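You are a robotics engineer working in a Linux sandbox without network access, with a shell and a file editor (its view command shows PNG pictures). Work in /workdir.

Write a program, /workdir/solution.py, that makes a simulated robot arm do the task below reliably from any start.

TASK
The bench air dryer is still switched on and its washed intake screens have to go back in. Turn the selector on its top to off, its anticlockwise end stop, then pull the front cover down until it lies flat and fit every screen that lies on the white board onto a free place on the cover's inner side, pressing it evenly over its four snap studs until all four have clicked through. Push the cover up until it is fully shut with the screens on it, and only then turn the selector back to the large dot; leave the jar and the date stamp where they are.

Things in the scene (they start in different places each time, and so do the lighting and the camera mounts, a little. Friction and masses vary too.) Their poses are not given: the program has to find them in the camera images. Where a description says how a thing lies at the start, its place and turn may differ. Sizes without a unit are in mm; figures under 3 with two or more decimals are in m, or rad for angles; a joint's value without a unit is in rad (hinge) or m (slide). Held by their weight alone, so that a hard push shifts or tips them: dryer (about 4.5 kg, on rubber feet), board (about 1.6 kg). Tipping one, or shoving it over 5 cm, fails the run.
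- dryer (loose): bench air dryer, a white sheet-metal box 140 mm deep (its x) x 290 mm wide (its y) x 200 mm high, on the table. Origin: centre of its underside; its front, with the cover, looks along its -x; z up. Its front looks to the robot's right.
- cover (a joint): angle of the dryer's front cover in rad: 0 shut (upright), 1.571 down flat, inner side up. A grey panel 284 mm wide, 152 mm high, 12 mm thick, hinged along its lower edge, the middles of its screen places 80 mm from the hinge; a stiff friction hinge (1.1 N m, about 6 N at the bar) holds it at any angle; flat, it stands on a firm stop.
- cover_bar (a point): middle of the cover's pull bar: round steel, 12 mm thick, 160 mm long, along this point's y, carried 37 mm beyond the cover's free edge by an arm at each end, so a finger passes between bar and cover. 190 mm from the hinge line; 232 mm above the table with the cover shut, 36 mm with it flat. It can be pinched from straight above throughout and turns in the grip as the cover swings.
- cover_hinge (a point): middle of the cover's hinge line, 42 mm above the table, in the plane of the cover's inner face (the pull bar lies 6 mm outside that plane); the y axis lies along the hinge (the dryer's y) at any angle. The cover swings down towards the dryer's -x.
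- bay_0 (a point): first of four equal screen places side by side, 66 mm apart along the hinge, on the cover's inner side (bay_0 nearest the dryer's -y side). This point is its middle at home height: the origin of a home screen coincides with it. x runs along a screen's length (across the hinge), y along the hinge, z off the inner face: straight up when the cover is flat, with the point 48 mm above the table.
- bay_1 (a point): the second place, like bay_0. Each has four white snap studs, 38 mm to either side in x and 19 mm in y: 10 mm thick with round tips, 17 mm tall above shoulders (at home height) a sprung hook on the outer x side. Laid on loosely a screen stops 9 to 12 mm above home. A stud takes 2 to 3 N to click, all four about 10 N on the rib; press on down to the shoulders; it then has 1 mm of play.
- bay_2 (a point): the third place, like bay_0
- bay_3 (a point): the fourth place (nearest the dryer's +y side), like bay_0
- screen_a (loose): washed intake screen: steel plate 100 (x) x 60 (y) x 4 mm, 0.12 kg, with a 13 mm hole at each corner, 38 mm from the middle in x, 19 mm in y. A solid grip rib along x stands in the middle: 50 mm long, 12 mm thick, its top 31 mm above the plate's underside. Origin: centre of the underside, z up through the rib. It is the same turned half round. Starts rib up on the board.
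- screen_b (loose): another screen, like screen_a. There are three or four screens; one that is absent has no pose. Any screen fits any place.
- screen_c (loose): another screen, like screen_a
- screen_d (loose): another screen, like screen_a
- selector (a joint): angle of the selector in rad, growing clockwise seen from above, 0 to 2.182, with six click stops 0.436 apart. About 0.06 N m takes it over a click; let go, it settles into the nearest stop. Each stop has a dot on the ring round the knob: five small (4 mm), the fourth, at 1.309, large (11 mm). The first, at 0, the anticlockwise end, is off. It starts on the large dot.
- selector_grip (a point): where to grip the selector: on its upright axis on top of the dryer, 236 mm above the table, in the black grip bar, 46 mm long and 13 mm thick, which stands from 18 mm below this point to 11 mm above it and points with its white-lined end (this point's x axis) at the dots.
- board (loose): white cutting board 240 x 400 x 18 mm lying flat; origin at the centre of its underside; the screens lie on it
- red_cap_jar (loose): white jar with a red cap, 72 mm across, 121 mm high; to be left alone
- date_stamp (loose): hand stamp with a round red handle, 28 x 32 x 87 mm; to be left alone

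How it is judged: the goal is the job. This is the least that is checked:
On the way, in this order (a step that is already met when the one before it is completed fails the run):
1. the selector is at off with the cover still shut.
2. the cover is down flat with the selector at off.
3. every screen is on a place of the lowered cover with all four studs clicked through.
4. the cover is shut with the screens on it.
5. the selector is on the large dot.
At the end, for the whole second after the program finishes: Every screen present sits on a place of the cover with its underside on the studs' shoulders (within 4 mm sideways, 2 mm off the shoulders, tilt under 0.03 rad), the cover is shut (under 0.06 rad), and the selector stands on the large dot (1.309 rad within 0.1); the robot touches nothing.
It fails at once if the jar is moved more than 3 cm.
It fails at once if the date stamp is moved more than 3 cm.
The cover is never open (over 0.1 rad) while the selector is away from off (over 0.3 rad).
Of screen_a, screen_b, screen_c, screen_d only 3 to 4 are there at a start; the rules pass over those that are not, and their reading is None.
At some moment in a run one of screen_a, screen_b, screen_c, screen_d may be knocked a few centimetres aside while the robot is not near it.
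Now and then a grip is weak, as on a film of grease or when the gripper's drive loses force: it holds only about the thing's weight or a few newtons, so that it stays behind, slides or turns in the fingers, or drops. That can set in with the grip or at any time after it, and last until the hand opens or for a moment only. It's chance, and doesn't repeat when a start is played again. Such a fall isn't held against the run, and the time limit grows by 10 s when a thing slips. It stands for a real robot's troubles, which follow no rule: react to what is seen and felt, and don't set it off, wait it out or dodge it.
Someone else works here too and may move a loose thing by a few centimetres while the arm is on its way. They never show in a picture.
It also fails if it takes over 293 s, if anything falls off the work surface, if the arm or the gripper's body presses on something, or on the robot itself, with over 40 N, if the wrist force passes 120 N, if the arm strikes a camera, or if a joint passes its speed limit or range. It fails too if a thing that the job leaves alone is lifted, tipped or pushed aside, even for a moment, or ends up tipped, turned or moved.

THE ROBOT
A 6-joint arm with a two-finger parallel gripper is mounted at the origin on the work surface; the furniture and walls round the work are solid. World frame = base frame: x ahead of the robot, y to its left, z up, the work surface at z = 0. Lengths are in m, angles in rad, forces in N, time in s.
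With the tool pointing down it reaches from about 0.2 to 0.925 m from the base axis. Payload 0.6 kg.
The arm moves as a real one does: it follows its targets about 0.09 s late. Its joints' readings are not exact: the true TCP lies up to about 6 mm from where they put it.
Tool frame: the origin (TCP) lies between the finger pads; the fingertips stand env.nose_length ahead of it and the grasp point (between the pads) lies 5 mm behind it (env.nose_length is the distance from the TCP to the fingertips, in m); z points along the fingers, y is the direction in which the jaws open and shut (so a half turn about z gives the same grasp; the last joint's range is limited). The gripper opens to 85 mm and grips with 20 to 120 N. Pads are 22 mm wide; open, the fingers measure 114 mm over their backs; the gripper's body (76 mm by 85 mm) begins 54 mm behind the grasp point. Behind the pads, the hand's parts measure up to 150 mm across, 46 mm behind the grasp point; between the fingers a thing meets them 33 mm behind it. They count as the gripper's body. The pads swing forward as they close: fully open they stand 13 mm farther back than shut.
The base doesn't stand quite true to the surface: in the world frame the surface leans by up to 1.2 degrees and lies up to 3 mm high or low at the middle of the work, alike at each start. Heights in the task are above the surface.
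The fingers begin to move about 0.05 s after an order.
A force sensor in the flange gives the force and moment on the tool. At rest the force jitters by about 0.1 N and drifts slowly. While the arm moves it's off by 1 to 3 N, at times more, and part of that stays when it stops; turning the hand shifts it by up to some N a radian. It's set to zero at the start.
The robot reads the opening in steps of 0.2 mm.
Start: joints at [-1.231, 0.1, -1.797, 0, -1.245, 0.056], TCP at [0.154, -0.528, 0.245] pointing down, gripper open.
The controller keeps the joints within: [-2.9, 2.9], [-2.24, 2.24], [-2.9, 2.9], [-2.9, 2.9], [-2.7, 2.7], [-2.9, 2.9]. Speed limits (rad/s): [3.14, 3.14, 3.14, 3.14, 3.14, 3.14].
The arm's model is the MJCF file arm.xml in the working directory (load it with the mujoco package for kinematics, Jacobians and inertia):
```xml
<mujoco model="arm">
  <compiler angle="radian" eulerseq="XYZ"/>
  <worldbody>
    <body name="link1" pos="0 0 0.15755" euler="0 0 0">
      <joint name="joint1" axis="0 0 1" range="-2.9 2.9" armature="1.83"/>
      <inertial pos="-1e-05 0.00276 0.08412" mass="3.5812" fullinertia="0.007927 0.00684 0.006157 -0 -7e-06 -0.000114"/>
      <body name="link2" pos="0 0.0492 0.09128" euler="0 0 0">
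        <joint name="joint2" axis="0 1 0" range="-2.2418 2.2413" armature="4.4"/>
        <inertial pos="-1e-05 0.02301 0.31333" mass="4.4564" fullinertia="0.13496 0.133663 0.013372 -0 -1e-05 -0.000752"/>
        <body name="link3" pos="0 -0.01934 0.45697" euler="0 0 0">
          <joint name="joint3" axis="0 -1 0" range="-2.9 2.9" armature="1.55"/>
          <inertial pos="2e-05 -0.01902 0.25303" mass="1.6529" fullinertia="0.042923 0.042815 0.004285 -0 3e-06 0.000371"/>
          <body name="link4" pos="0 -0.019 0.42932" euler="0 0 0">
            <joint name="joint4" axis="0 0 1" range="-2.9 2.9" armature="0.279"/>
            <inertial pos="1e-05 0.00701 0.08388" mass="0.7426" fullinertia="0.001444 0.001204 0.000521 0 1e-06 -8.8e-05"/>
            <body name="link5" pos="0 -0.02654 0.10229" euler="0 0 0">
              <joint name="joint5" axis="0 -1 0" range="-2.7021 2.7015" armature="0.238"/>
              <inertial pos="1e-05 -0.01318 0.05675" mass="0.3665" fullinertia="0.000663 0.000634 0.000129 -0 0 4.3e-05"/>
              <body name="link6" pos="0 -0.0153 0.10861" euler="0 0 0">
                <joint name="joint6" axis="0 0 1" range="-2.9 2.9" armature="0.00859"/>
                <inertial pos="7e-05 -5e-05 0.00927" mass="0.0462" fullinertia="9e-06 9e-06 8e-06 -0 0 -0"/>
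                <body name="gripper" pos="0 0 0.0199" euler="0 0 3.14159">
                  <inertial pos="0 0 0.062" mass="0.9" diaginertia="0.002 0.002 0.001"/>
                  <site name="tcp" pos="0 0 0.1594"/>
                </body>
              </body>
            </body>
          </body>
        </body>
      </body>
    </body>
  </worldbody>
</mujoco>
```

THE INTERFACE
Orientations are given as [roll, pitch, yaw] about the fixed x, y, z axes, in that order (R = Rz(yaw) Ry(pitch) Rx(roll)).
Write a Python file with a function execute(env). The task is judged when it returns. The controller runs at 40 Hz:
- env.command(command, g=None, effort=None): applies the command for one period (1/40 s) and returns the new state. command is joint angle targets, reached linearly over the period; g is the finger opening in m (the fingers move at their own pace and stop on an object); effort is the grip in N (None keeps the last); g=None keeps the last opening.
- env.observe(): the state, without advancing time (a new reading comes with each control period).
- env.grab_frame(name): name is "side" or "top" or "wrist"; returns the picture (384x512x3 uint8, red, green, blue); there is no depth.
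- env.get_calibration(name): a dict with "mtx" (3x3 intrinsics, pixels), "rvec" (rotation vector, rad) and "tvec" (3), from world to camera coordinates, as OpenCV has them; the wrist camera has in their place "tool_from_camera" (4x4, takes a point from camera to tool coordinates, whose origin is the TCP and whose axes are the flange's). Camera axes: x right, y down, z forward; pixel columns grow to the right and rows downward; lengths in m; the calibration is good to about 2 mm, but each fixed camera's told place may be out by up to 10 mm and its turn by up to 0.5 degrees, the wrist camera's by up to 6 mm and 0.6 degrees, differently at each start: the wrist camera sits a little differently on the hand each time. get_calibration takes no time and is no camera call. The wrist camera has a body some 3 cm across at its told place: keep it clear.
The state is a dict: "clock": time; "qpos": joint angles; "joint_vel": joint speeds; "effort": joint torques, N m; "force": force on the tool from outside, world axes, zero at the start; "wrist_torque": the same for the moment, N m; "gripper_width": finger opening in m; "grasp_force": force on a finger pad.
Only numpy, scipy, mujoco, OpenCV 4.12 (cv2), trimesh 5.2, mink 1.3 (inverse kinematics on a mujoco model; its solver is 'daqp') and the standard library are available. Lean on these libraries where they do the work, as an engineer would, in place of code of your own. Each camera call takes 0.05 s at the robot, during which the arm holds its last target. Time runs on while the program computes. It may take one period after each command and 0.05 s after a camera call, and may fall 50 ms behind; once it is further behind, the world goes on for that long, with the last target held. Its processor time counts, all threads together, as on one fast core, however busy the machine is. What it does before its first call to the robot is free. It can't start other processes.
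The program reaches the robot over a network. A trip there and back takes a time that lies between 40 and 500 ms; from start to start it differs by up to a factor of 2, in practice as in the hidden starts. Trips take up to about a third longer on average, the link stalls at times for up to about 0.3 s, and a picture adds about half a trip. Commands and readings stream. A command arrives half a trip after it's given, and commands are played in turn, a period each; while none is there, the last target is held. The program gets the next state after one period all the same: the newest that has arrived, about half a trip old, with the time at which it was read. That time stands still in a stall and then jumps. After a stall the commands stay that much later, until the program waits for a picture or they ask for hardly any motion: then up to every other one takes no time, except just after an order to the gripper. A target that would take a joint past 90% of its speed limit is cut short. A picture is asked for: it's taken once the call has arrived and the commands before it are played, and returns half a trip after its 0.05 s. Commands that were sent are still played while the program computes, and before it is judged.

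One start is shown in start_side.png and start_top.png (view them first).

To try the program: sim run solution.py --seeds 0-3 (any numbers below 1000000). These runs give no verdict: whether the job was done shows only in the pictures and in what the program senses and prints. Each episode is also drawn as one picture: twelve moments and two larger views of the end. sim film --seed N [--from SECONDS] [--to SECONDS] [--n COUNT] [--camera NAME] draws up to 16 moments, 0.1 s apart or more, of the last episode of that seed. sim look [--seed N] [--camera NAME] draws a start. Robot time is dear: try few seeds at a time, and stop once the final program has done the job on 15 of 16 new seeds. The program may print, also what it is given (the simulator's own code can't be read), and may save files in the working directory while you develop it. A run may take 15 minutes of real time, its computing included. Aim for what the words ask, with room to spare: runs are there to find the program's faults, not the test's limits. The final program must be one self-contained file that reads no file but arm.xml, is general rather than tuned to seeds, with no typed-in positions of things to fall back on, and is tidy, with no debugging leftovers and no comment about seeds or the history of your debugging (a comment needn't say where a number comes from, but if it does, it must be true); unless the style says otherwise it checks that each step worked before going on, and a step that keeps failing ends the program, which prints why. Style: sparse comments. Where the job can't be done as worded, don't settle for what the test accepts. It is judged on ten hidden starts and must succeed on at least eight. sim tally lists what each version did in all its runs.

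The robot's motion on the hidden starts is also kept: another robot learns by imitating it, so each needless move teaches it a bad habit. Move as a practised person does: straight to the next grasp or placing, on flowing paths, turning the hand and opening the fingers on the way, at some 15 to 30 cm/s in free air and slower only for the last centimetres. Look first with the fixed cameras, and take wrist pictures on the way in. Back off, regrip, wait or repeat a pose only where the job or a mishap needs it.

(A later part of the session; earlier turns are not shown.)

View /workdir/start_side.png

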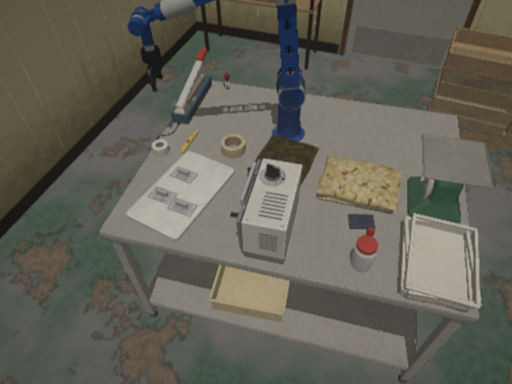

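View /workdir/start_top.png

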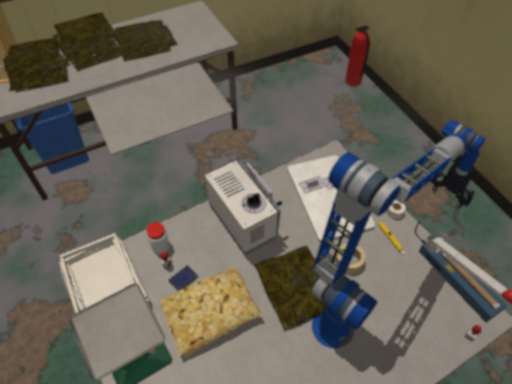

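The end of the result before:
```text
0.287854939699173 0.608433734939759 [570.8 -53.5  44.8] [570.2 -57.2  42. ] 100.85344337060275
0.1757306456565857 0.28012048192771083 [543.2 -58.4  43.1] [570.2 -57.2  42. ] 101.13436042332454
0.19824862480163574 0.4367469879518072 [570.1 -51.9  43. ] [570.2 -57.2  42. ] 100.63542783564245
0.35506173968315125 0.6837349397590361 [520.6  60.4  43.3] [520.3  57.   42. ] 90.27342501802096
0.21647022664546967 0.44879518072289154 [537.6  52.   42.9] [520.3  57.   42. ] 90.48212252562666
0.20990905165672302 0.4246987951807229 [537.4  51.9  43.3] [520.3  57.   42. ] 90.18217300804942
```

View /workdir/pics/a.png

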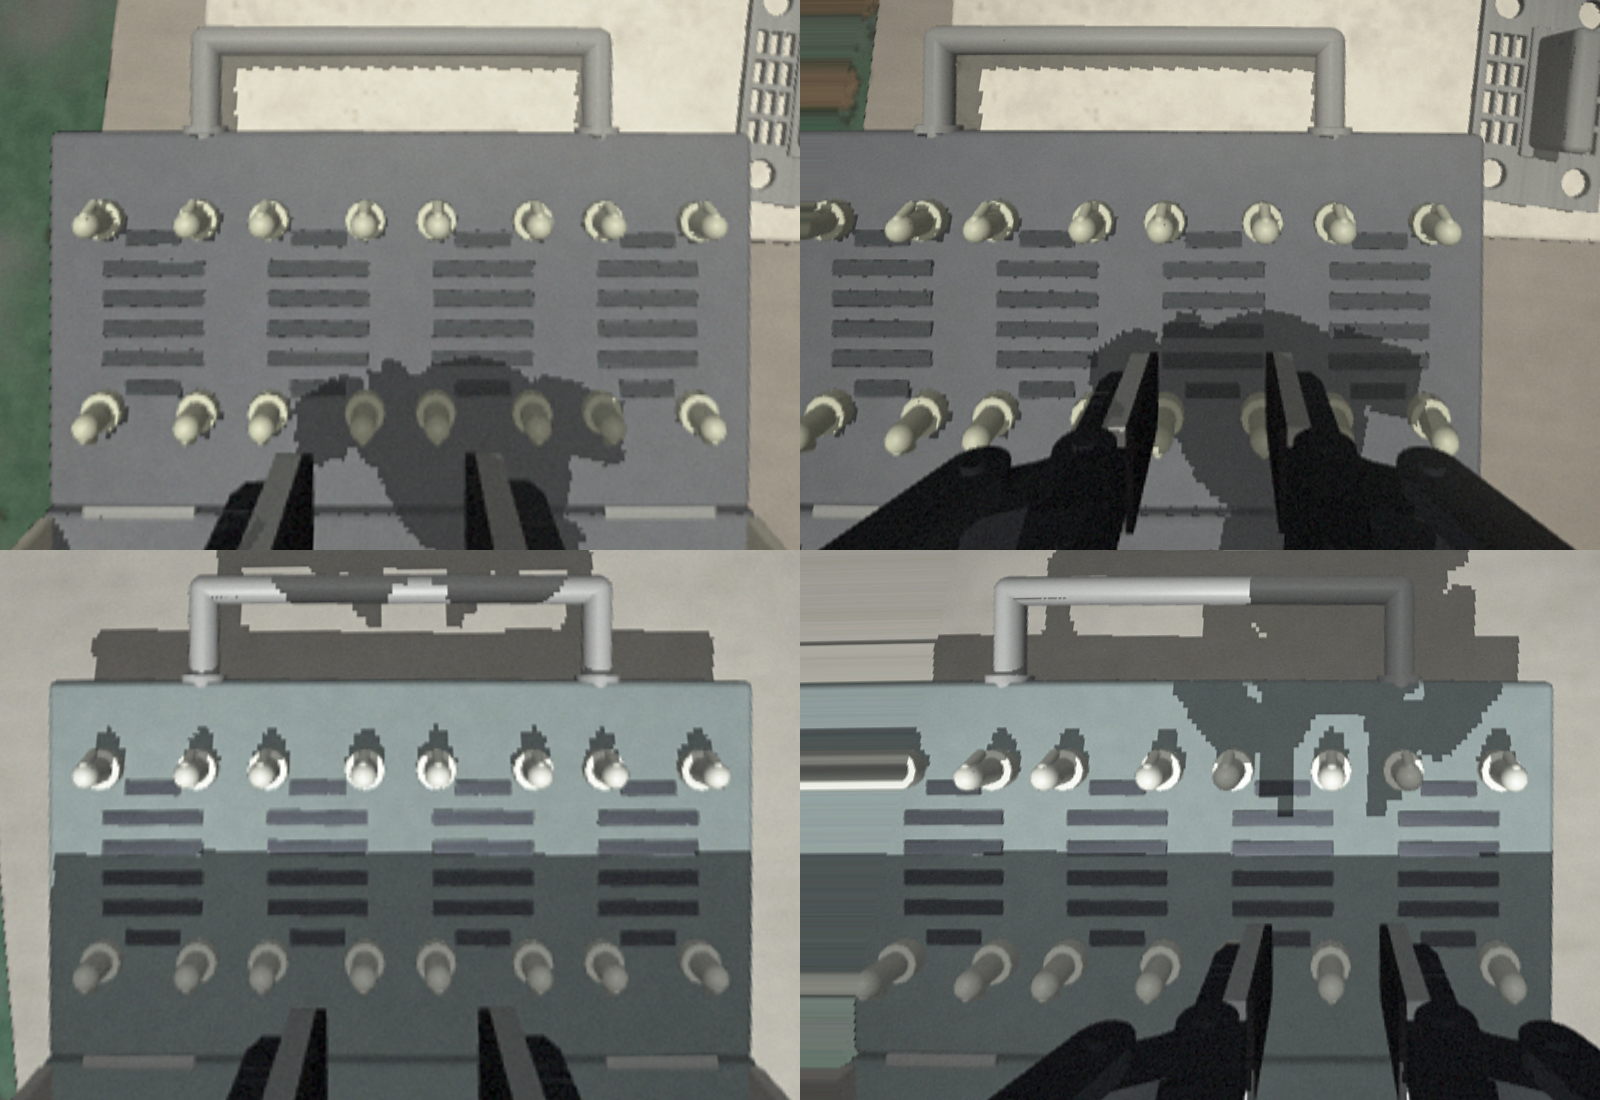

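```bash
cd /workdir; cat > solution.py <<'E'
"""Switch the air dryer off, fit its intake screens to the cover, shut the cover, switch it on again."""
import cv2
import mujoco
import numpy as np
from numpy.linalg import inv, norm
from scipy.spatial.transform import Rotation

DT = 1 / 40
LENS_K1 = 0.02  # radial distortion of the wrist lens
TRIES = 4
OPEN = 0.032
CARRY = 0.088  # a carried screen's underside: above the studs and the fitted screens' ribs

# In the dryer's frame
KNOB = np.array([-0.018, 0.0687])
OFF_HEADING = 1.091
RUN_ANGLE = 1.309
HINGE = np.array([-0.0735, 0, 0.042])
# In the cover's frame: origin on the hinge, axes as the dryer's when the cover is flat
FLAT = np.pi / 2
BAYS = [np.array([-0.08, y, 0.006]) for y in (-0.099, -0.033, 0.033, 0.099)]
BAR = np.array([-0.19, 0, -0.006])
HOLES = [np.array([x, y, 0]) for x in (-0.038, 0.038) for y in (-0.019, 0.019)]

FLIP = np.diag([1.0, -1, -1, 1])  # tool frame <-> hand frame (the same, with z up)
UP = np.array([0, 0, 1.0])


class Failure(Exception):
    pass


# ---------------------------------------------------------------- geometry

def se3(v):
    T = np.eye(4)
    T[:3, :3] = cv2.Rodrigues(np.array(v[3:], float))[0]
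    T[:3, 3] = v[:3]
    return T


def frame(x, y, z, yaw=0.0):
    return se3([x, y, z, 0, 0, yaw])


def pitch(angle):
    return se3([0, 0, 0, 0, angle, 0])


def at(T, p):
    return np.asarray(p, float) @ T[:3, :3].T + T[:3, 3]


def unit(v):
    return v / norm(v, axis=-1, keepdims=True)


def heading(T):
    return np.arctan2(T[1, 0], T[0, 0])


def tilt(T):
    return np.arccos(min(1.0, T[2, 2]))


def level(T):
    return frame(*T[:3, 3], heading(T))


def raised(T, dz):
    return frame(0, 0, dz) @ T


def at_height(T, z):
    return raised(T, z - T[2, 3])


def apart(A, B):
    return norm(A[:2, 3] - B[:2, 3])


def gap_to_box(points, centre, half):
    return norm(np.maximum(abs(points[..., :2] - centre) - half, 0), axis=-1).min(-1)


def patch(dx, dy):
    return np.array([(x, y, 0) for x in np.linspace(-dx, dx, 9) for y in np.linspace(-dy, dy, 7)])


# ---------------------------------------------------------------- edge models
# One row per edge point: position, direction to the brighter side (zero if either may be), tangent.

def edge(a, b, bright=(0, 0, 0), step=0.004):
    a, b = np.array(a, float), np.array(b, float)
    n = max(1, round(norm(b - a) / step))
    points = a + np.outer((np.arange(n) + 0.5) / n, b - a)
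    return np.c_[points, np.tile(np.r_[bright, unit(b - a)], (n, 1))]


def box(centre, dx, dy, inside, step=0.004):
    """Rectangle that is brighter inside (1), darker inside (-1) or either (0)."""
    c = np.array([(-1, -1, 0), (1, -1, 0), (1, 1, 0), (-1, 1, 0)]) * (dx / 2, dy / 2, 0) + centre
    inward = inside * np.array([(1, 0, 0), (0, 1, 0), (-1, 0, 0), (0, -1, 0)])
    return np.vstack([edge(c[i - 1], c[i], inward[i], step) for i in range(4)])


def ring(centre, radius, inside, n=12, axis=UP, first=(1, 0, 0), span=2 * np.pi):
    a = ((np.arange(n) + 0.5) / n - 0.5)[:, None] * span
    out = np.cos(a) * first + np.sin(a) * np.cross(axis, first)
    return np.c_[centre + radius * out, -inside * out, np.cross(out, axis)]


def rod(a, b, radius, eye):
    side = radius * unit(np.cross(b - a, a - eye))
    return np.vstack([edge(a + side, b + side), edge(a - side, b - side)])


def moved(T, model):
    R = T[:3, :3].T
    return np.c_[at(T, model[:, :3]), model[:, 3:6] @ R, model[:, 6:] @ R]


def screen_model(contrast):
    return np.vstack([box(0.004 * UP, 0.1, 0.06, -contrast)] + [ring(h + 0.004 * UP, 0.0065, contrast) for h in HOLES])


def hand_model():
    """Outline of the open fingers and the palm as the wrist camera sees them, in the tool frame."""
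    sides_mm = [((8.4, 45.1, 0.4), (8.5, 49.9, 0.6), (1, 0, 0), 0.6),
                ((6.6, 42.6, -1.4), (-8.6, 42.5, -2.0), (0, -1, 0), 1.0),
                ((-11.7, 43.2, -6.5), (-11.4, 43.0, -28.7), (0, -1, 0), 1.4),
                ((5.4, 32.5, -51.3), (4.4, 24.9, -59.9), (0, -1, 1), 1.0),
                ((19.6, 7.1, -70.7), (19.4, 12.4, -70.4), (1, 0, 0), 0.4),
                ((18.4, 12.9, -70.2), (17.5, 13.15, -70.9), (0, 1, 0), 0.25)]
    right = np.vstack([edge(*side) for side in sides_mm]) * np.repeat((0.001, 1, 1), 3)
    return np.vstack([right, right * np.tile((1, -1, 1), 3)])


def cover_model(eye, filled):
    """The cover's edges as seen from `eye`, with screens on the bays `filled`."""
    ends = [BAR + (0, y, 0) for y in (-0.08, 0.08)]
    parts = [rod(BAR - (0, 0.072, 0), BAR + (0, 0.072, 0), 0.006, eye),
             edge((-0.152, -0.138, 0), (-0.152, 0.138, 0))]
    parts += [rod(end + (0.006, 0, 0), end + (0.034, 0, 0), 0.006, eye) for end in ends]
    if eye[2] < 0.08:
        return np.vstack(parts + [edge((-0.152, -0.138, -0.012), (-0.152, 0.138, -0.012))])
    parts += [edge((-0.15, y, 0), (-0.01, y, 0)) for y in (-0.14, 0.14)]
    for i, bay in enumerate(BAYS):
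        if i in filled:
            parts.append(box(bay + 0.004 * UP, 0.1, 0.06, 0, 0.006))
        else:
            parts += [box(bay + (x, 0, -0.006), 0.006, 0.0405, -1, 0.006) for x in (-0.018, -0.006, 0.006, 0.018)]
        for hole in HOLES:
            foot = bay + hole
            tip = foot + 0.012 * UP
            ray = unit(tip - eye)
            parts.append(ring(tip, 0.005, 1, 6, ray, unit(UP - ray[2] * ray), np.pi))
            if i not in filled:
                parts.append(ring(foot, 0.008, 1, 7, UP, -unit(ray * (1, 1, 0)), np.pi))
    return np.vstack(parts)


DRYER = np.vstack([box(0.1985 * UP, 0.14, 0.29, 1, 0.006), ring(np.r_[KNOB, 0.2013], 0.0464, -1, 30)]
                  + [box((0.012, -0.009 - 0.01608 * i, 0.2003), 0.0757, 0.0063, -1, 0.006) for i in range(7)])
POINTER = np.vstack([edge((0.003, y, 0), (0.02, y, 0), (0, -np.sign(y), 0), 0.001) for y in (-0.0016, 0.0016)])
BOARD = box(0.018 * UP, 0.24, 0.4, 1, 0.008)
SCREEN_ON_WHITE = screen_model(1)
SCREEN = screen_model(0)
PLATE = patch(0.05, 0.03)


# ---------------------------------------------------------------- vision

class View:
    def __init__(self, image, K, camera_from_world, k1=0.0):
        self.grey = cv2.GaussianBlur(image.astype(np.float32).mean(2), (0, 0), 0.7)
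        self.clear = np.zeros(self.grey.shape, np.uint8)
        self.clear[3:-3, 3:-3] = 1
        self.K, self.C, self.k1 = K, camera_from_world, k1
        self.eye = inv(self.C)[:3, 3]

    def project(self, points):
        p = at(self.C, points)
        p = p[..., :2] / np.maximum(p[..., 2:], 0.01)
        p = p * (1 + self.k1 * np.minimum((p * p).sum(-1, keepdims=True), 2))
        return p * np.diag(self.K)[:2] + self.K[:2, 2]

    @staticmethod
    def read(image, pixels):
        return cv2.remap(image, pixels.astype(np.float32), None, cv2.INTER_LINEAR, borderMode=cv2.BORDER_REPLICATE)

    def hide(self, polygon):
        cv2.fillPoly(self.clear, [np.rint(polygon).astype(np.int32)], 0)

    def sees(self, points):
        return self.read(self.clear, self.project(points)[None])[0] > 0

    def normals(self, model):
        u = self.project(model[:, :3])
        t = self.project(model[:, :3] + 1e-4 * model[:, 6:]) - u
        n = unit(np.c_[-t[:, 1], t[:, 0]] + 1e-12)
        side = ((self.project(model[:, :3] + 1e-4 * model[:, 3:6]) - u) * n).sum(1, keepdims=True)
        return u, np.where(side < 0, -n, n)

    def search(self, model, base, half, cell, turns, count=1, spacing=0.055):
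        """The best poses of a model within `half` of `base` in its xy plane, as (pose, score)."""
        z, eye = np.median(model[:, 2]), at(inv(base), self.eye)
        flat = eye + (model[:, :3] - eye) * ((z - eye[2]) / (model[:, 2:3] - eye[2]))
        middle = np.r_[(flat.max(0) + flat.min(0))[:2] / 2, 0]
        flat = np.c_[flat - middle, model[:, 3:]]
        k = int(norm(flat[:, :2], axis=1).max() / cell) + 2
        nx, ny = (int(h / cell) for h in half)
        x, y = np.meshgrid(np.arange(-nx - k, nx + k + 1) * cell, np.arange(-ny - k, ny + k + 1) * cell)
        pixels = self.project(at(base, np.dstack([x, y, 0 * x + z]) + middle))
        plane = cv2.GaussianBlur(np.log(self.read(self.grey, pixels) + 8), (0, 0), 0.8)
        g = (cv2.Sobel(plane, -1, 1, 0) + 1j * cv2.Sobel(plane, -1, 0, 1)) / 8 * self.read(self.clear, pixels)
        g /= abs(g) + 0.02
        signed = model[:, 3:6].any(1)
        channels = np.r_[[signed.any()] * 2, [not signed.all()] * 2]

        def split(direction, orientation):
            return np.stack([direction.real, direction.imag, orientation.real, orientation.imag], -1)[..., channels]

        field = np.ascontiguousarray(split(g, g * g / (abs(g) + 1e-6)), np.float32)
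        scores = []
        for turn in turns:
            m = moved(frame(0, 0, 0, turn), flat)
            ij = np.rint(m[:, :2] / cell).astype(int) + k
            template = np.zeros((2 * k + 1, 2 * k + 1, channels.sum()), np.float32)
            weights = split(m[:, 3] + 1j * m[:, 4], (m[:, 7] - 1j * m[:, 6]) ** 2 * ~signed)
            np.add.at(template, (ij[:, 1], ij[:, 0]), weights / len(m))
            scores.append(cv2.matchTemplate(field, template, cv2.TM_CCORR))
        best, which = np.max(scores, 0), np.argmax(scores, 0)
        found = []
        for _ in range(count):
            _, score, _, (i, j) = cv2.minMaxLoc(best)
            shift = middle + ((i - nx) * cell, (j - ny) * cell, 0)
            found.append((base @ frame(*shift, turns[which[j, i]]) @ frame(*-middle), score))
            cv2.circle(best, (i, j), int(spacing / cell), -1, -1)
        return found

    def edges(self, model, reach):
        """Per model point: the picture's edge within `reach` pixels, its normal, and whether there is one."""
        u, n = self.normals(model)
        s = np.arange(-reach - 1, reach + 1.01, 0.5)
        v = self.read(self.grey, u[:, None] + s[:, None] * n[:, None])
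        rise, s = v[:, 2:] - v[:, :-2], s[1:-1]
        rise = np.where(model[:, 3:6].any(1, keepdims=True), rise, abs(rise))
        contrast = rise / (v[:, 2:] + v[:, :-2] + 20)
        peak = np.zeros_like(rise, bool)
        peak[:, 1:-1] = (rise[:, 1:-1] >= rise[:, :-2]) & (rise[:, 1:-1] > rise[:, 2:])
        k = (np.minimum(contrast, 0.12) * peak * np.exp(-0.5 * (s / reach) ** 2)).argmax(1).clip(1, len(s) - 2)
        i = np.arange(len(u))
        a, b, c = rise[i, k - 1], rise[i, k], rise[i, k + 1]
        offset = s[k] + 0.25 * (a - c) / np.minimum(a - 2 * b + c, -1e-6)
        return u + offset[:, None] * n, n, peak[i, k] & (contrast[i, k] > 0.02)

    def match(self, model, pose):
        """The share of the model's visible points that lie on an edge."""
        m = moved(pose, model)
        visible = self.sees(m[:, :3])
        seen, _, ok = self.edges(m, 2)
        return (visible & ok & (norm(seen - self.project(m[:, :3]), axis=1) < 1.2)).sum() / max(visible.sum(), 30)

    def fit(self, model, pose, sigma, reaches=(6, 4, 2, 2)):
        """Refine a pose on the picture's edges; sigma is the doubt in its shift and turn."""
        v, prior = np.zeros(6), 1 / np.square(sigma)
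        for reach in reaches:
            m = moved(pose @ se3(v), model)
            seen, n, ok = self.edges(m, reach)
            ok &= self.sees(m[:, :3])

            def error(v):
                return ((self.project(at(pose @ se3(v), model[ok, :3])) - seen[ok]) * n[ok]).sum(1)

            for _ in range(3):
                e = error(v)
                J = np.array([(error(v + d) - e) / 1e-6 for d in np.eye(6) * 1e-6]).T
                w = 1 / (1 + (4 * e / reach) ** 2)
                v = v - np.linalg.solve(J.T @ (J * w[:, None]) + np.diag(prior), J.T @ (w * e) + prior * v)
        pose = pose @ se3(v)
        return pose, self.match(model, pose)


def best(fits):
    return max(fits, key=lambda fit: fit[1])


def calibrate_mount(image, K, told):
    """The wrist camera's true place on the tool, from the outline of the open gripper."""
    view, model = View(image, K, inv(told), LENS_K1), hand_model()
    log = cv2.GaussianBlur(np.log(view.grey + 20), (0, 0), 1.5)
    grad = np.dstack([cv2.Sobel(log, -1, 1, 0), cv2.Sobel(log, -1, 0, 1)])
    steps = np.arange(-8, 9) * 0.001
    shifts = np.stack(np.meshgrid(steps, steps, steps[::2]), -1).reshape(-1, 3)
    score = view.read(grad, view.project(model[::2, :3] + shifts[:, None])) * view.normals(model[::2])[1]
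    hand, match = view.fit(model, frame(*shifts[score.sum((1, 2)).argmax()]), [0.004] * 6, (4, 3, 2, 2))
    if match < 0.5:
        raise Failure("the wrist camera does not show the open gripper")
    return inv(hand) @ told


# ---------------------------------------------------------------- arm

class Arm:
    """Moves the hand frame: origin at the TCP, z up, the jaws along y, the camera towards x."""

    def __init__(self, env, model):
        self.env, self.model, self.data = env, model, mujoco.MjData(model)
        self.state = env.observe()
        self.q = self.state["qpos"].copy()
        self.pose = self.fk(self.q)

    def fk(self, q):
        self.data.qpos[:] = q
        mujoco.mj_kinematics(self.model, self.data)
        T = np.eye(4)
        T[:3, :3], T[:3, 3] = self.data.site_xmat[0].reshape(3, 3), self.data.site_xpos[0]
        return T @ FLIP

    def ik(self, goal):
        q, J = self.q.copy(), np.zeros((6, 6))
        for _ in range(20):
            T = self.fk(q)
            e = np.r_[goal[:3, 3] - T[:3, 3], cv2.Rodrigues(goal[:3, :3] @ T[:3, :3].T)[0].ravel()]
            if abs(e).max() < 2e-5 and (abs(q) < self.model.jnt_range[:, 1] - 0.02).all():
                return q
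            mujoco.mj_comPos(self.model, self.data)
            mujoco.mj_jacSite(self.model, self.data, J[:3], J[3:], 0)
            q += np.linalg.solve(J, e)
        raise Failure(f"the place {goal[:3, 3].round(3)} is out of reach")

    @property
    def actual(self):
        return self.fk(self.state["qpos"])

    def step(self, pose, opening=None, effort=None):
        self.q, self.pose = self.ik(pose), pose
        self.state = self.env.command(self.q, opening, effort)

    def hold(self, seconds, opening=None, effort=None):
        for _ in range(round(seconds / DT)):
            self.step(self.pose, opening, effort)

    def settle(self):
        """Hold until the delayed readings show the arm at rest at its target."""
        still = 0
        for _ in range(60):
            before = self.state["clock"]
            self.step(self.pose)
            if self.state["clock"] > before:
                still = still + 1 if abs(self.state["joint_vel"]).max() < 0.006 else 0
            if still >= 3:
                return

    def grip(self, effort):
        """Close the fingers; true if they stop on a bar or rib about 12 mm thick."""
        for _ in range(80):
            self.step(self.pose, 0.0, effort)
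            if self.state["grasp_force"] > 0.6 * effort or self.state["gripper_width"] < 0.004:
                break
        return self.holding()

    def holding(self):
        return 0.007 < self.state["gripper_width"] < 0.018

    def release(self):
        self.hold(0.25, OPEN)

    def plan(self, poses, speed=0.28, slow=None, blend=0.04, accel=0.9):
        """One pose per period along a path with rounded corners; the last 12 mm at speed `slow`."""
        lever = 0.17
        poses = np.array([self.pose, *poses])
        angles = np.unwrap(Rotation.from_matrix(poses[:, :3, :3]).as_euler("xyz"), axis=0)
        p = np.c_[poses[:, :3, 3], angles * lever]
        p = p[np.r_[True, norm(np.diff(p, axis=0), axis=1) > 1e-5]]
        if len(p) < 2:
            return []
        path, u = [p[:1]], np.linspace(0, 1, 12)[:, None]
        for a, b, c in zip(p, p[1:], p[2:]):
            enter, leave = (b + (e - b) * min(0.49, blend / norm(e - b)) for e in (a, c))
            path.append((1 - u) ** 2 * enter + 2 * u * (1 - u) * b + u * u * leave)
        path = np.vstack(path + [p[-1:]])
        length = np.r_[0, np.cumsum(norm(np.diff(path, axis=0), axis=1))]
        s, ds = np.linspace(0, length[-1], int(length[-1] / 0.002) + 3, retstep=True)
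        path = np.array([np.interp(s, length, c) for c in path.T]).T
        bend = np.r_[0, norm(np.diff(path, 2, axis=0), axis=1) / ds ** 2, 0]
        v2 = np.minimum(speed ** 2, 1.5 * accel / (bend + 1e-6))
        if slow:
            v2[s > s[-1] - 0.012] = slow ** 2
        v2[[0, -1]] = 0
        v = np.sqrt((v2 + 2 * accel * abs(s[:, None] - s)).min(1))
        t = np.r_[0, np.cumsum(2 * ds / (v[1:] + v[:-1]))]
        ticks = np.arange(-3, t[-1] / DT + 5) * DT
        path = np.array([np.convolve(np.interp(ticks, t, c), np.ones(5) / 5, "valid") for c in path.T]).T
        poses = np.tile(np.eye(4), (len(path), 1, 1))
        poses[:, :3, :3] = Rotation.from_euler("xyz", path[:, 3:] / lever).as_matrix()
        poses[:, :3, 3] = path[:, :3]
        return poses

    def move(self, *poses, opening=None, provided=None, **limits):
        """Follow the poses; if `provided` stops being true, stop and return where the hand then was."""
        for pose in self.plan(poses, **limits):
            previous = self.pose
            self.step(pose, opening)
            if provided and not provided():
                where, stride = self.actual, pose[:3, 3] - previous[:3, 3]
                for share in (0.8, 0.6, 0.4, 0.2):
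                    self.step(frame(*share * stride) @ self.pose)
                return where
        return None


# ---------------------------------------------------------------- the job

class Job:
    def __init__(self, env):
        self.env = env
        self.arm = Arm(env, mujoco.MjModel.from_xml_path("arm.xml"))
        self.angle = 0.0  # of the cover
        self.filled = set()
        wrist = env.get_calibration("wrist")
        start = env.observe()["clock"]
        side_image, wrist_image = env.grab_frame("side"), env.grab_frame("wrist")
        self.lag = (env.observe()["clock"] - start) / 3 + 0.09
        self.K = wrist["mtx"]
        self.mount = calibrate_mount(wrist_image, self.K, wrist["tool_from_camera"])
        side = env.get_calibration("side")
        self.survey(View(side_image, side["mtx"], se3([*side["tvec"], *side["rvec"]])))

    def run(self):
        self.clear_sweep(0.01)
        self.turn_selector(0.0)
        self.swing_cover(FLAT)
        self.fit_screens()
        self.swing_cover(0.0)
        self.turn_selector(RUN_ANGLE)

    # ---- seeing

    def survey(self, view):
        planar = [0.005, 0.005, 1e-4, 1e-4, 1e-4, 0.05]
        dryer, score = view.search(DRYER, frame(0.55, 0, 0, np.pi / 2), (0.45, 0.25), 0.004, np.arange(-0.6, 0.61, 0.06))[0]
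        if score < 0.45:
            raise Failure("the dryer is not to be seen")
        self.dryer = view.fit(DRYER, dryer, planar, (2, 2))[0]
        self.board, score = view.search(BOARD, self.dryer @ frame(-0.38, 0, 0), (0.22, 0.25), 0.005,
                                        np.arange(-0.8, 0.81, 0.03))[0]
        if score < 0.5:
            raise Failure("the board is not to be seen")
        found = view.search(SCREEN_ON_WHITE, self.board @ frame(0, 0, 0.018), (0.1, 0.18), 0.002,
                            np.arange(-1.6, 1.6, 0.1), 4)
        self.loose = [view.fit(SCREEN_ON_WHITE, pose, planar, (2, 2))[0] for pose, score in found if score > 0.36]
        print("survey", [round(s, 2) for _, s in found], self.dryer[:3, 3].round(3), round(self.lag, 2))  # DBG
        if len(self.loose) < 3:
            raise Failure("fewer than three screens are to be seen on the board")

    def look(self):
        self.arm.hold(0.15)
        image = self.env.grab_frame("wrist")
        self.arm.state = self.env.observe()
        tool = self.arm.actual @ FLIP
        view = View(image, self.K, inv(tool @ self.mount), LENS_K1)
        for side in (-1, 1):
            tip = view.project(at(tool, (0.008, side * self.arm.state["gripper_width"] / 2, 0.013)))
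            finger = [(-3, -4), (25, -4), (48, 36), (92, 43), (300, 170), (-50, 170), (-50, 103), (0, 103)]
            view.hide(tip + np.multiply(finger, (side, 1)))
        return view

    def cover(self, angle=None):
        return self.dryer @ frame(*HINGE) @ pitch(FLAT - (self.angle if angle is None else angle))

    def cover_edges(self, view, pose):
        return cover_model(at(inv(pose), view.eye), self.filled)

    def see_dryer(self, view):
        """Update the dryer's pose from its top; gives how far the selector has moved."""
        knob = frame(*KNOB, 0.2)
        model = moved(inv(knob), DRYER)
        before = self.dryer @ knob
        pose, match = best(view.fit(model, pose, [0.01, 0.01, 0.005, 0.002, 0.002, 0.05]) for pose, _ in
                           view.search(model, before, (0.06, 0.06), 0.0025, np.arange(-0.24, 0.25, 0.04), 2, 0.01))
        print("dryer", round(match, 2), ((pose - before)[:3, 3] * 1000).round(1))  # DBG
        if match < 0.5:
            raise Failure("the dryer's top is not where it was")
        self.dryer = level(pose) @ inv(knob)
        return apart(pose, before)

    def see_selector(self, view):
        pose, score = view.search(POINTER, self.dryer @ frame(*KNOB, 0.247, OFF_HEADING), (0.003, 0.003), 0.0007,
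                                  -np.arange(-0.2, 2.4, 0.04))[0]
        print("selector", round(score, 2), round(OFF_HEADING - heading(inv(self.dryer) @ pose), 2))  # DBG
        if score < 0.45:
            raise Failure("the selector's white line is not to be seen")
        return 0.4363 * round((OFF_HEADING - heading(inv(self.dryer) @ pose)) / 0.4363)

    def see_cover_angle(self, view):
        angles = np.arange(0, FLAT + 0.004, FLAT / 200)
        models = [self.cover_edges(view, self.cover(a)) for a in angles[::10]]
        scores = [view.match(models[round(i / 10)], self.cover(a)) for i, a in enumerate(angles)]
        scores = np.convolve(np.pad(scores, 1, "edge"), (0.25, 0.5, 0.25), "valid")
        print("angle", angles[scores.argmax()].round(3), scores.max().round(2), scores[[0, 1, -1]].round(2))  # DBG
        return angles[scores.argmax()]

    def see_lowered_cover(self, view, scan=False):
        """Update the dryer's pose and the cover's angle from the cover's inner side."""
        before = self.cover()
        model = self.cover_edges(view, before)
        starts = [before] + [pose for pose, _ in view.search(model, before, (0.055, 0.055), 0.0025,
                                                             np.arange(-0.2, 0.21, 0.04), 3, 0.012)]
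        if scan:
            starts.append(self.cover(self.see_cover_angle(view)))
        sigma = [0.005, 0.005, 0.002, 0.003, 0.03 if scan else 0.004, 0.03]
        pose, match = best(view.fit(self.cover_edges(view, start), start, sigma) for start in starts)
        angle = FLAT - np.arcsin(np.clip(-pose[2, 0], -1, 1))
        print("cover", round(match, 2), round(angle, 3), ((pose - before)[:3, 3] * 1000).round(1))  # DBG
        if match < 0.35:
            raise Failure("the cover is not where it was")
        self.angle = FLAT if angle > FLAT - 0.035 else angle
        middle = frame(*BAYS[0] * (1, 0, 0))
        yaw = np.arctan2(-pose[0, 1], pose[1, 1])
        self.dryer = frame(*(pose @ middle)[:3, 3], yaw) @ inv(frame(*HINGE) @ pitch(FLAT - self.angle) @ middle)

    def see_screen(self, view, expected, reach, fallen=False):
        """The loose screen nearest to `expected`, or None."""
        turns = np.arange(-1.6, 1.6, 0.08)
        if fallen:
            floor = self.dryer[2, 3]
            tries = [(SCREEN, at_height(level(expected), floor + z)) for z in (0, 0.018, 0.035, 0.05, 0.062)]
        else:
            tries = [(SCREEN_ON_WHITE, level(expected))]
        sigma = [0.005, 0.005, 0.01, 0.15, 0.15, 0.08] if fallen else [0.005, 0.005, 0.004, 0.006, 0.006, 0.08]
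        fits = [view.fit(model, pose, sigma, (6, 6, 4, 3, 2, 2)) for model, base in tries
                for pose, _ in view.search(model, base, (reach, reach), 0.002, turns, 3, 0.03)]
        fitted = [self.cover() @ frame(*BAYS[i]) for i in self.filled]
        fits = [(pose, match) for pose, match in fits if view.sees(at(pose, SCREEN[:, :3])).mean() > 0.55
                and all(norm((pose - bay)[:3, 3]) > 0.012 for bay in fitted)]
        print("screen", [(round(m, 2), round(apart(p, expected) * 1000), round(p[2, 3] * 1000), round(tilt(p), 2)) for p, m in fits if m > 0.45])  # DBG
        fits = [(pose, match) for pose, match in fits if match > 0.6]
        if not fits:
            return None
        nearest = min(fits, key=lambda fit: apart(fit[0], expected))[0]
        pose = best(fit for fit in fits if apart(fit[0], nearest) < 0.02)[0]
        return pose if tilt(pose) > 0.07 else level(pose)

    def see_held(self, view, held):
        """The carried screen's pose in the hand frame, or None; hides it in the view."""
        hand = self.arm.actual
        sigma = [0.003, 0.001, 0.003, 0.005, 0.05, 0.008]
        pose, match = view.fit(SCREEN, hand @ held, sigma, (5, 3, 2, 2))
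        if match < 0.7:
            rib = frame(0, 0, 0.02)
            starts = [hand @ frame(dx, 0, dz) @ held @ rib @ pitch(a) @ inv(rib) for dx in (-0.004, 0, 0.004)
                      for dz in (0, -0.005, -0.01, -0.015) for a in (-0.3, -0.15, 0, 0.15, 0.3)]
            pose, match = best([(pose, match)] + [view.fit(SCREEN, start, sigma, (6, 3, 2)) for start in starts])
        view.hide(view.project(at(pose, [(x * 0.052, y * 0.032, 0.003) for x, y in ((-1, -1), (1, -1), (1, 1), (-1, 1))])))
        pose = inv(hand) @ pose
        print("held", round(match, 2), (pose[:3, 3] * 1000).round(1), Rotation.from_matrix(pose[:3, :3]).as_rotvec().round(3))  # DBG
        if match < 0.55:
            return None
        return pose if tilt(pose) > 0.06 else level(pose)

    # ---- selector

    def travel(self, goal, height, **options):
        """Go to a pose, keeping at least `height` on the way."""
        here = self.arm.pose
        z = max(height, min(here[2, 3], goal[2, 3]))
        via = [at_height(pose, z) for pose in (here, goal) if pose[2, 3] < z - 0.002]
        return self.arm.move(*via, goal, **options)

    def over_dryer(self, goal):
        """Reach a pose above the dryer, rising clear of its front on the way."""
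        local = at(inv(self.dryer), self.arm.pose[:3, 3])
        via = []
        if local[2] < 0.262:
            z = goal[2, 3]
            via.append(at_height(self.arm.pose, z - 0.005 if local[0] > -0.2 else max(self.arm.pose[2, 3], 0.12)))
            if local[0] < -0.2:
                share = (local[0] + 0.2) / (local[0] - at(inv(self.dryer), goal[:3, 3])[0])
                a, b = (np.r_[T[:3, 3], heading(T)] for T in (self.arm.pose, goal))
                via.append(at_height(frame(*(a + share * (b - a))), z))
        self.arm.move(*via, goal, opening=OPEN, blend=0.06)

    def on_knob(self, angle, z=0.237):
        return self.dryer @ frame(*KNOB, z, OFF_HEADING - angle + np.pi)

    def on_bar(self, angle, y=0.02):
        return frame(*at(self.cover(angle), BAR + (0, y, 0)) + 0.004 * UP, heading(self.dryer) - np.pi / 2)

    def turn_selector(self, goal):
        angle = RUN_ANGLE - goal
        self.over_dryer(self.on_knob(angle, 0.285))
        for attempt in range(TRIES + 1):
            view = self.look()
            if self.see_dryer(view) > 0.015:
                self.arm.move(self.on_knob(angle, 0.285))
                view = self.look()
                self.see_dryer(view)
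            angle = self.see_selector(view)
            if abs(angle - goal) < 0.1:
                self.view = view
                return
            if attempt == TRIES:
                raise Failure("the selector does not turn to its stop")
            if goal > 0 and self.see_cover_angle(view) > 0.045:
                self.swing_cover(0.0)
                self.over_dryer(self.on_knob(angle, 0.285))
                continue
            self.arm.move(self.on_knob(angle, 0.272), self.on_knob(angle), slow=0.07)
            if self.arm.grip(30):
                self.arm.move(self.on_knob(goal), speed=0.24)
                self.arm.hold(0.1)
                angle = goal
            self.arm.release()
            self.arm.move(self.on_knob(angle, 0.285))

    # ---- cover

    def swing_cover(self, goal):
        arm = self.arm
        for attempt in range(TRIES + 1):
            if attempt or goal == 0:
                hover = raised(self.on_bar(self.angle), 0.065)
                self.travel(hover, min(hover[2, 3], arm.pose[2, 3] + 0.04), opening=OPEN)
                view = self.look()
                if self.angle > 0.6:
                    self.see_lowered_cover(view, scan=True)
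                else:
                    self.see_dryer(view)
                    self.angle = self.see_cover_angle(view)
                if abs(self.angle - goal) < 0.03:
                    return
            if attempt == TRIES:
                raise Failure("the cover does not swing to its end")
            grasp = self.on_bar(self.angle)
            arm.move(raised(grasp, 0.04), grasp, opening=OPEN, slow=0.07)
            if arm.grip(40):
                end = goal + 0.01 if goal else -0.004
                arc = [self.on_bar(a) for a in np.linspace(self.angle, end, 16)[1:]]
                lost = arm.move(*arc, speed=0.17, slow=0.04, provided=arm.holding)
                if lost is None:
                    arm.settle()
                    lost = None if arm.holding() else arm.actual
                local = at(inv(self.dryer), (arm.pose if lost is None else lost)[:3, 3]) - HINGE
                self.angle = goal if lost is None else np.clip(np.arctan2(-local[0], local[2]), 0, FLAT)
                if lost is None and goal == 0:
                    arm.release()
                    return
            arm.release()

    # ---- screens

    def sweep_gap(self, points):
        """Distance from points on the bench to the lowered cover and its bar."""
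        p = at(inv(self.cover(FLAT)), points)
        return np.minimum(gap_to_box(p, (-0.076, 0), (0.076, 0.142)), gap_to_box(p, (-0.17, 0), (0.026, 0.086)))

    def in_the_way(self, screen, margin):
        rib, fingers = at(screen, patch(0.025, 0.006)), at(screen, patch(0.011, 0.031))
        hand = gap_to_box(at(inv(self.on_bar(FLAT)), rib), (0, 0), (0.012, 0.031))
        return min(self.sweep_gap(rib), self.sweep_gap(fingers), hand) < margin

    def free_place(self, near):
        """The nearest place on the board that is clear of the cover and of the other screens."""
        yaw = heading(self.board)
        places = [frame(*at(self.board, (x, y, 0))[:2], self.dryer[2, 3] + 0.018, yaw)
                  for x in np.arange(-0.08, 0.081, 0.01) for y in np.arange(-0.18, 0.181, 0.01)]
        for place in sorted(places, key=lambda place: apart(place, near)):
            plate = at(place, PLATE)
            if (self.sweep_gap(plate) > 0.015 and not self.in_the_way(place, 0.02)
                    and all(gap_to_box(at(inv(other), plate), (0, 0), (0.05, 0.03)) > 0.014 for other in self.loose)):
                return place
        raise Failure("the board has no free place for a screen")

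    def facing_out(self, screen):
        """Of a screen's two equal poses, the one that keeps the camera away from the dryer."""
        outward = heading(self.dryer) + np.pi + 0.25
        return screen if np.cos(heading(screen) - outward) > 0 else screen @ frame(0, 0, 0, np.pi)

    def pick(self, expected, fallen):
        """Grip a screen by its rib; gives its pose, or None if it is not found or not gripped."""
        arm = self.arm
        for _ in range(2):
            hover = self.facing_out(level(expected)) @ frame(0 if fallen else -0.015, 0, 0.08 if fallen else 0.07)
            clear = 0.106 if self.angle and self.sweep_gap(arm.pose[None, :3, 3]) < 0.03 else 0.085
            self.travel(hover, clear, opening=OPEN, blend=0.03)
            screen = self.see_screen(self.look(), expected, 0.055, fallen)
            if screen is None:
                return None
            shift, expected = apart(screen, expected), screen
            if shift < 0.025:
                break
        screen = self.facing_out(screen)
        arm.move(screen @ frame(0, 0, 0.058), screen @ frame(0, 0, 0.021), slow=0.07, blend=0.015)
        if arm.grip(60):
            return screen
        arm.release()
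        arm.move(raised(arm.pose, 0.06))
        return None

    def carry(self, screen, goal):
        """Lift the gripped screen and take the hand to `goal`; gives the place of a drop, else None."""
        start, via = self.arm.pose, []
        if self.angle and screen[2, 3] < 0.03 and self.sweep_gap(at(screen, PLATE)) < 0.003:
            out = -self.dryer[:3, 0]
            slide = next(d for d in np.arange(0, 0.2, 0.005) if self.sweep_gap(at(screen, PLATE) + d * out) > 0.006)
            via = [raised(start, 0.003), frame(*slide * out + 0.003 * UP) @ start]
            self.arm.move(*via, speed=0.08, blend=0.003)
            start = via[-1]
        z = max(self.dryer[2, 3] + (CARRY if self.angle else 0.058) + 0.021, start[2, 3] + 0.02)
        via = [at_height(start, z + 0.004)] + ([at_height(goal, z)] if goal[2, 3] < z - 0.01 else [])
        return self.arm.move(*via, goal, provided=self.arm.holding, blend=0.02, speed=0.25,
                             slow=0.06 if len(via) > 1 else None)

    def put_down(self, screen, place):
        place = self.facing_out(place)
        lost = self.carry(screen, place @ frame(0, 0, 0.0215))
        self.arm.release()
        return place if lost is None else self.find_fallen(lost)

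    def find_fallen(self, near):
        """Look from higher up for a screen that is not where it should be."""
        local = at(inv(self.dryer), near[:3, 3])
        for dx, dy in ((0, 0), (0, 0.07), (0, -0.07), (-0.1, 0)):
            spot = self.dryer @ frame(min(local[0] + dx, -0.17), local[1] + dy, 0.19, np.pi)
            self.travel(spot, min(0.13, self.arm.pose[2, 3] + 0.06), opening=OPEN)
            view = self.look()
            for other in self.loose:
                view.hide(view.project(at(other, [(x * 0.04, y * 0.02, 0.004) for x, y in ((-1, -1), (1, -1), (1, 1), (-1, 1))])))
            screen = self.see_screen(view, spot, 0.11, fallen=True)
            if screen is not None:
                return screen
        raise Failure("a screen is lost, or does not lie rib up")

    def on_board(self, screen):
        return (tilt(screen) < 0.05 and abs(screen[2, 3] - self.dryer[2, 3] - 0.018) < 0.008
                and (abs(at(inv(self.board), screen[:3, 3])[:2]) < (0.11, 0.19)).all())

    def take(self, index):
        expected = self.loose.pop(index)
        for _ in range(TRIES):
            screen = self.pick(expected, not self.on_board(expected))
            if screen is not None:
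                return screen
            expected = self.find_fallen(expected)
        raise Failure("a screen cannot be gripped")

    def clear_sweep(self, margin):
        """Move aside the screens on which the cover would come down."""
        for _ in range(2 * TRIES):
            blocking = [i for i, screen in enumerate(self.loose) if self.in_the_way(screen, margin)]
            if not blocking:
                return
            screen = self.take(min(blocking, key=lambda i: apart(self.loose[i], self.arm.pose)))
            self.loose.append(self.put_down(screen, self.free_place(screen)))
        raise Failure("the cover's way cannot be cleared")

    def press(self, home):
        """Press the held screen down to the hand pose `home`; true if it reaches the shoulders."""
        arm = self.arm
        zero = arm.state["force"]
        arm.move(raised(home, 0.028), raised(home, 0.017), speed=0.12, blend=0.01)
        speed, depth = np.clip(0.005 / self.lag, 0.008, 0.025), 0.017

        def force():
            return arm.state["force"] - zero

        while depth > -0.001 and force()[2] < 20 and norm(force()[:2]) < 18:
            depth -= speed * DT
            arm.step(raised(home, depth))
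        arm.settle()
        for _ in range(5):
            print("press", round(depth * 1000, 1), round((arm.actual - home)[2, 3] * 1000, 1), force().round(1))  # DBG
            if force()[2] > 15 or depth < -0.008:
                break
            depth -= np.clip((19 - force()[2]) / 8000, 0.0007, 0.002)
            arm.move(raised(home, depth))
            arm.hold(self.lag - 0.1)
            arm.settle()
        return force()[2] > 15 and (arm.actual - home)[2, 3] < 0.003

    def install(self, screen):
        """Take the gripped screen to a free bay and press it home; gives its pose if it ends up loose."""
        arm = self.arm
        bay = min(set(range(4)) - self.filled, key=lambda i: apart(self.cover() @ frame(*BAYS[i]), screen))
        held = frame(0, 0, -0.021)

        def home():
            return self.cover() @ frame(*BAYS[bay], np.pi) @ inv(held)

        lost = self.carry(screen, raised(home(), CARRY - 0.048))
        for _ in range(TRIES):
            if lost is not None:
                break
            view = self.look()
            held = self.see_held(view, held) if arm.holding() else None
            if held is None:
                lost = arm.pose
                break
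            before = home()
            self.see_lowered_cover(view)
            if apart(home(), before) < 0.015:
                if self.press(home()) and arm.holding():
                    arm.release()
                    self.filled.add(bay)
                    return None
                arm.move(raised(arm.pose, 0.025), speed=0.1)
            lost = arm.move(raised(home(), CARRY - 0.048), provided=arm.holding)
        else:
            raise Failure("a screen does not go onto its studs")
        print("a screen slipped from the fingers")
        arm.release()
        return self.find_fallen(lost)

    def fit_screens(self):
        for _ in range(4 + 2 * TRIES):
            if not self.loose:
                return

            def cost(i):
                screen = self.loose[i]
                covered = self.sweep_gap(at(screen, PLATE)) < 0.003
                return apart(screen, self.arm.pose) + (covered if self.on_board(screen) else -1)

            left = self.install(self.take(min(range(len(self.loose)), key=cost)))
            if left is not None:
                self.loose.append(left)
        if self.loose:
            raise Failure("the screens keep slipping")


def execute(env):
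    try:
        Job(env).run()
        print("done: the screens are in, the cover is shut, the selector is on the large dot")
    except Failure as failure:
        print("stopped:", failure)
E
cat > r.sh <<'E'
cat solution.py dev.py $2 > t.py; sim run t.py --seeds $1
E
sh r.sh 2
```

```text
seed 2: ran (58.09 s, 2.67 s of it while the program computed)
  peaks (forces smoothed over 0.04 s; joint_speed as a share of its limit): {'wrist_N': 29.22, 'joint_speed': 0.51}; upsets: ['dryer was moved 19 mm at 21.7 s']
  printed:
    id 5415
    survey [0.43, 0.43, 0.42, 0.21] [ 0.535  0.225 -0.   ] 0.22
    dryer 0.91 [-15.  -10.9  -0.8]
    dryer 0.79 [ 0.2  0.7 -1.1]
    selector 0.54 1.28
    dryer 0.93 [-0.6 -1.6  0.7]
    selector 0.96 0.04
    angle 1.508 0.59 [0.   0.   0.24]
    cover 0.86 1.551 [-0.4  2.1 -0.6]
    screen [(np.float64(0.82), 32, 21, np.float64(0.0))]
    screen [(np.float64(0.83), 0, 21, np.float64(0.0))]
    held 0.85 [ -0.2   0.  -21.3] [-0.    -0.     0.002]
    cover 0.89 1.57 [ 0.1 -0.   0.5]
    press 11.3 15.5 [-6.3 -3.  29.6]
    held 0.86 [ -0.5   0.  -21.3] [-0.    -0.008  0.003]
    cover 0.89 1.573 [16.6 -8.6 -0.4]
    held 0.81 [ -0.6  -0.  -21.4] [ 0.    -0.007  0.003]
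    cover 0.89 1.57 [-0.3 -0.3  0.6]
    press -1.1 0.7 [-3.9 -1.4 18.3]
    screen [(np.float64(0.84), 33, 21, np.float64(0.0))]
    screen [(np.float64(0.86), 0, 21, np.float64(0.0))]
    held 0.74 [  0.1  -0.  -21.2] [ 0.    -0.     0.002]
    cover 0.81 1.567 [-0.  -0.4  0.2]
    press -1.1 0.8 [-2.6 -0.8 16.5]
    screen [(np.float64(0.74), 32, 21, np.float64(0.0))]
    screen [(np.float64(0.81), 0, 22, np.float64(0.0))]
    held 0.81 [ -0.1  -0.  -21.1] [0.    0.001 0.002]
    cover 0.8 1.565 [ 0.8 -0.2 -0.3]
    press -1.1 0.9 [-2.9 -0.1 15.6]
    angle 1.571 0.65 [0.   0.   0.65]
    cover 0.89 1.548 [-0.7  0.4 -3.4]
    dryer 0.93 [ 0.1 -1.3 -1.3]
    selector 0.96 0.04
    angle 0.016 0.57 [0.28 0.39 0.12]
    dryer 0.94 [-0.2  0.7  1. ]
    selector 0.54 1.32
    done: the screens are in, the cover is shut, the selector is on the large dot
seed 2 drawn, picture: /workdir/pics/film_16_2.png
1 run
```

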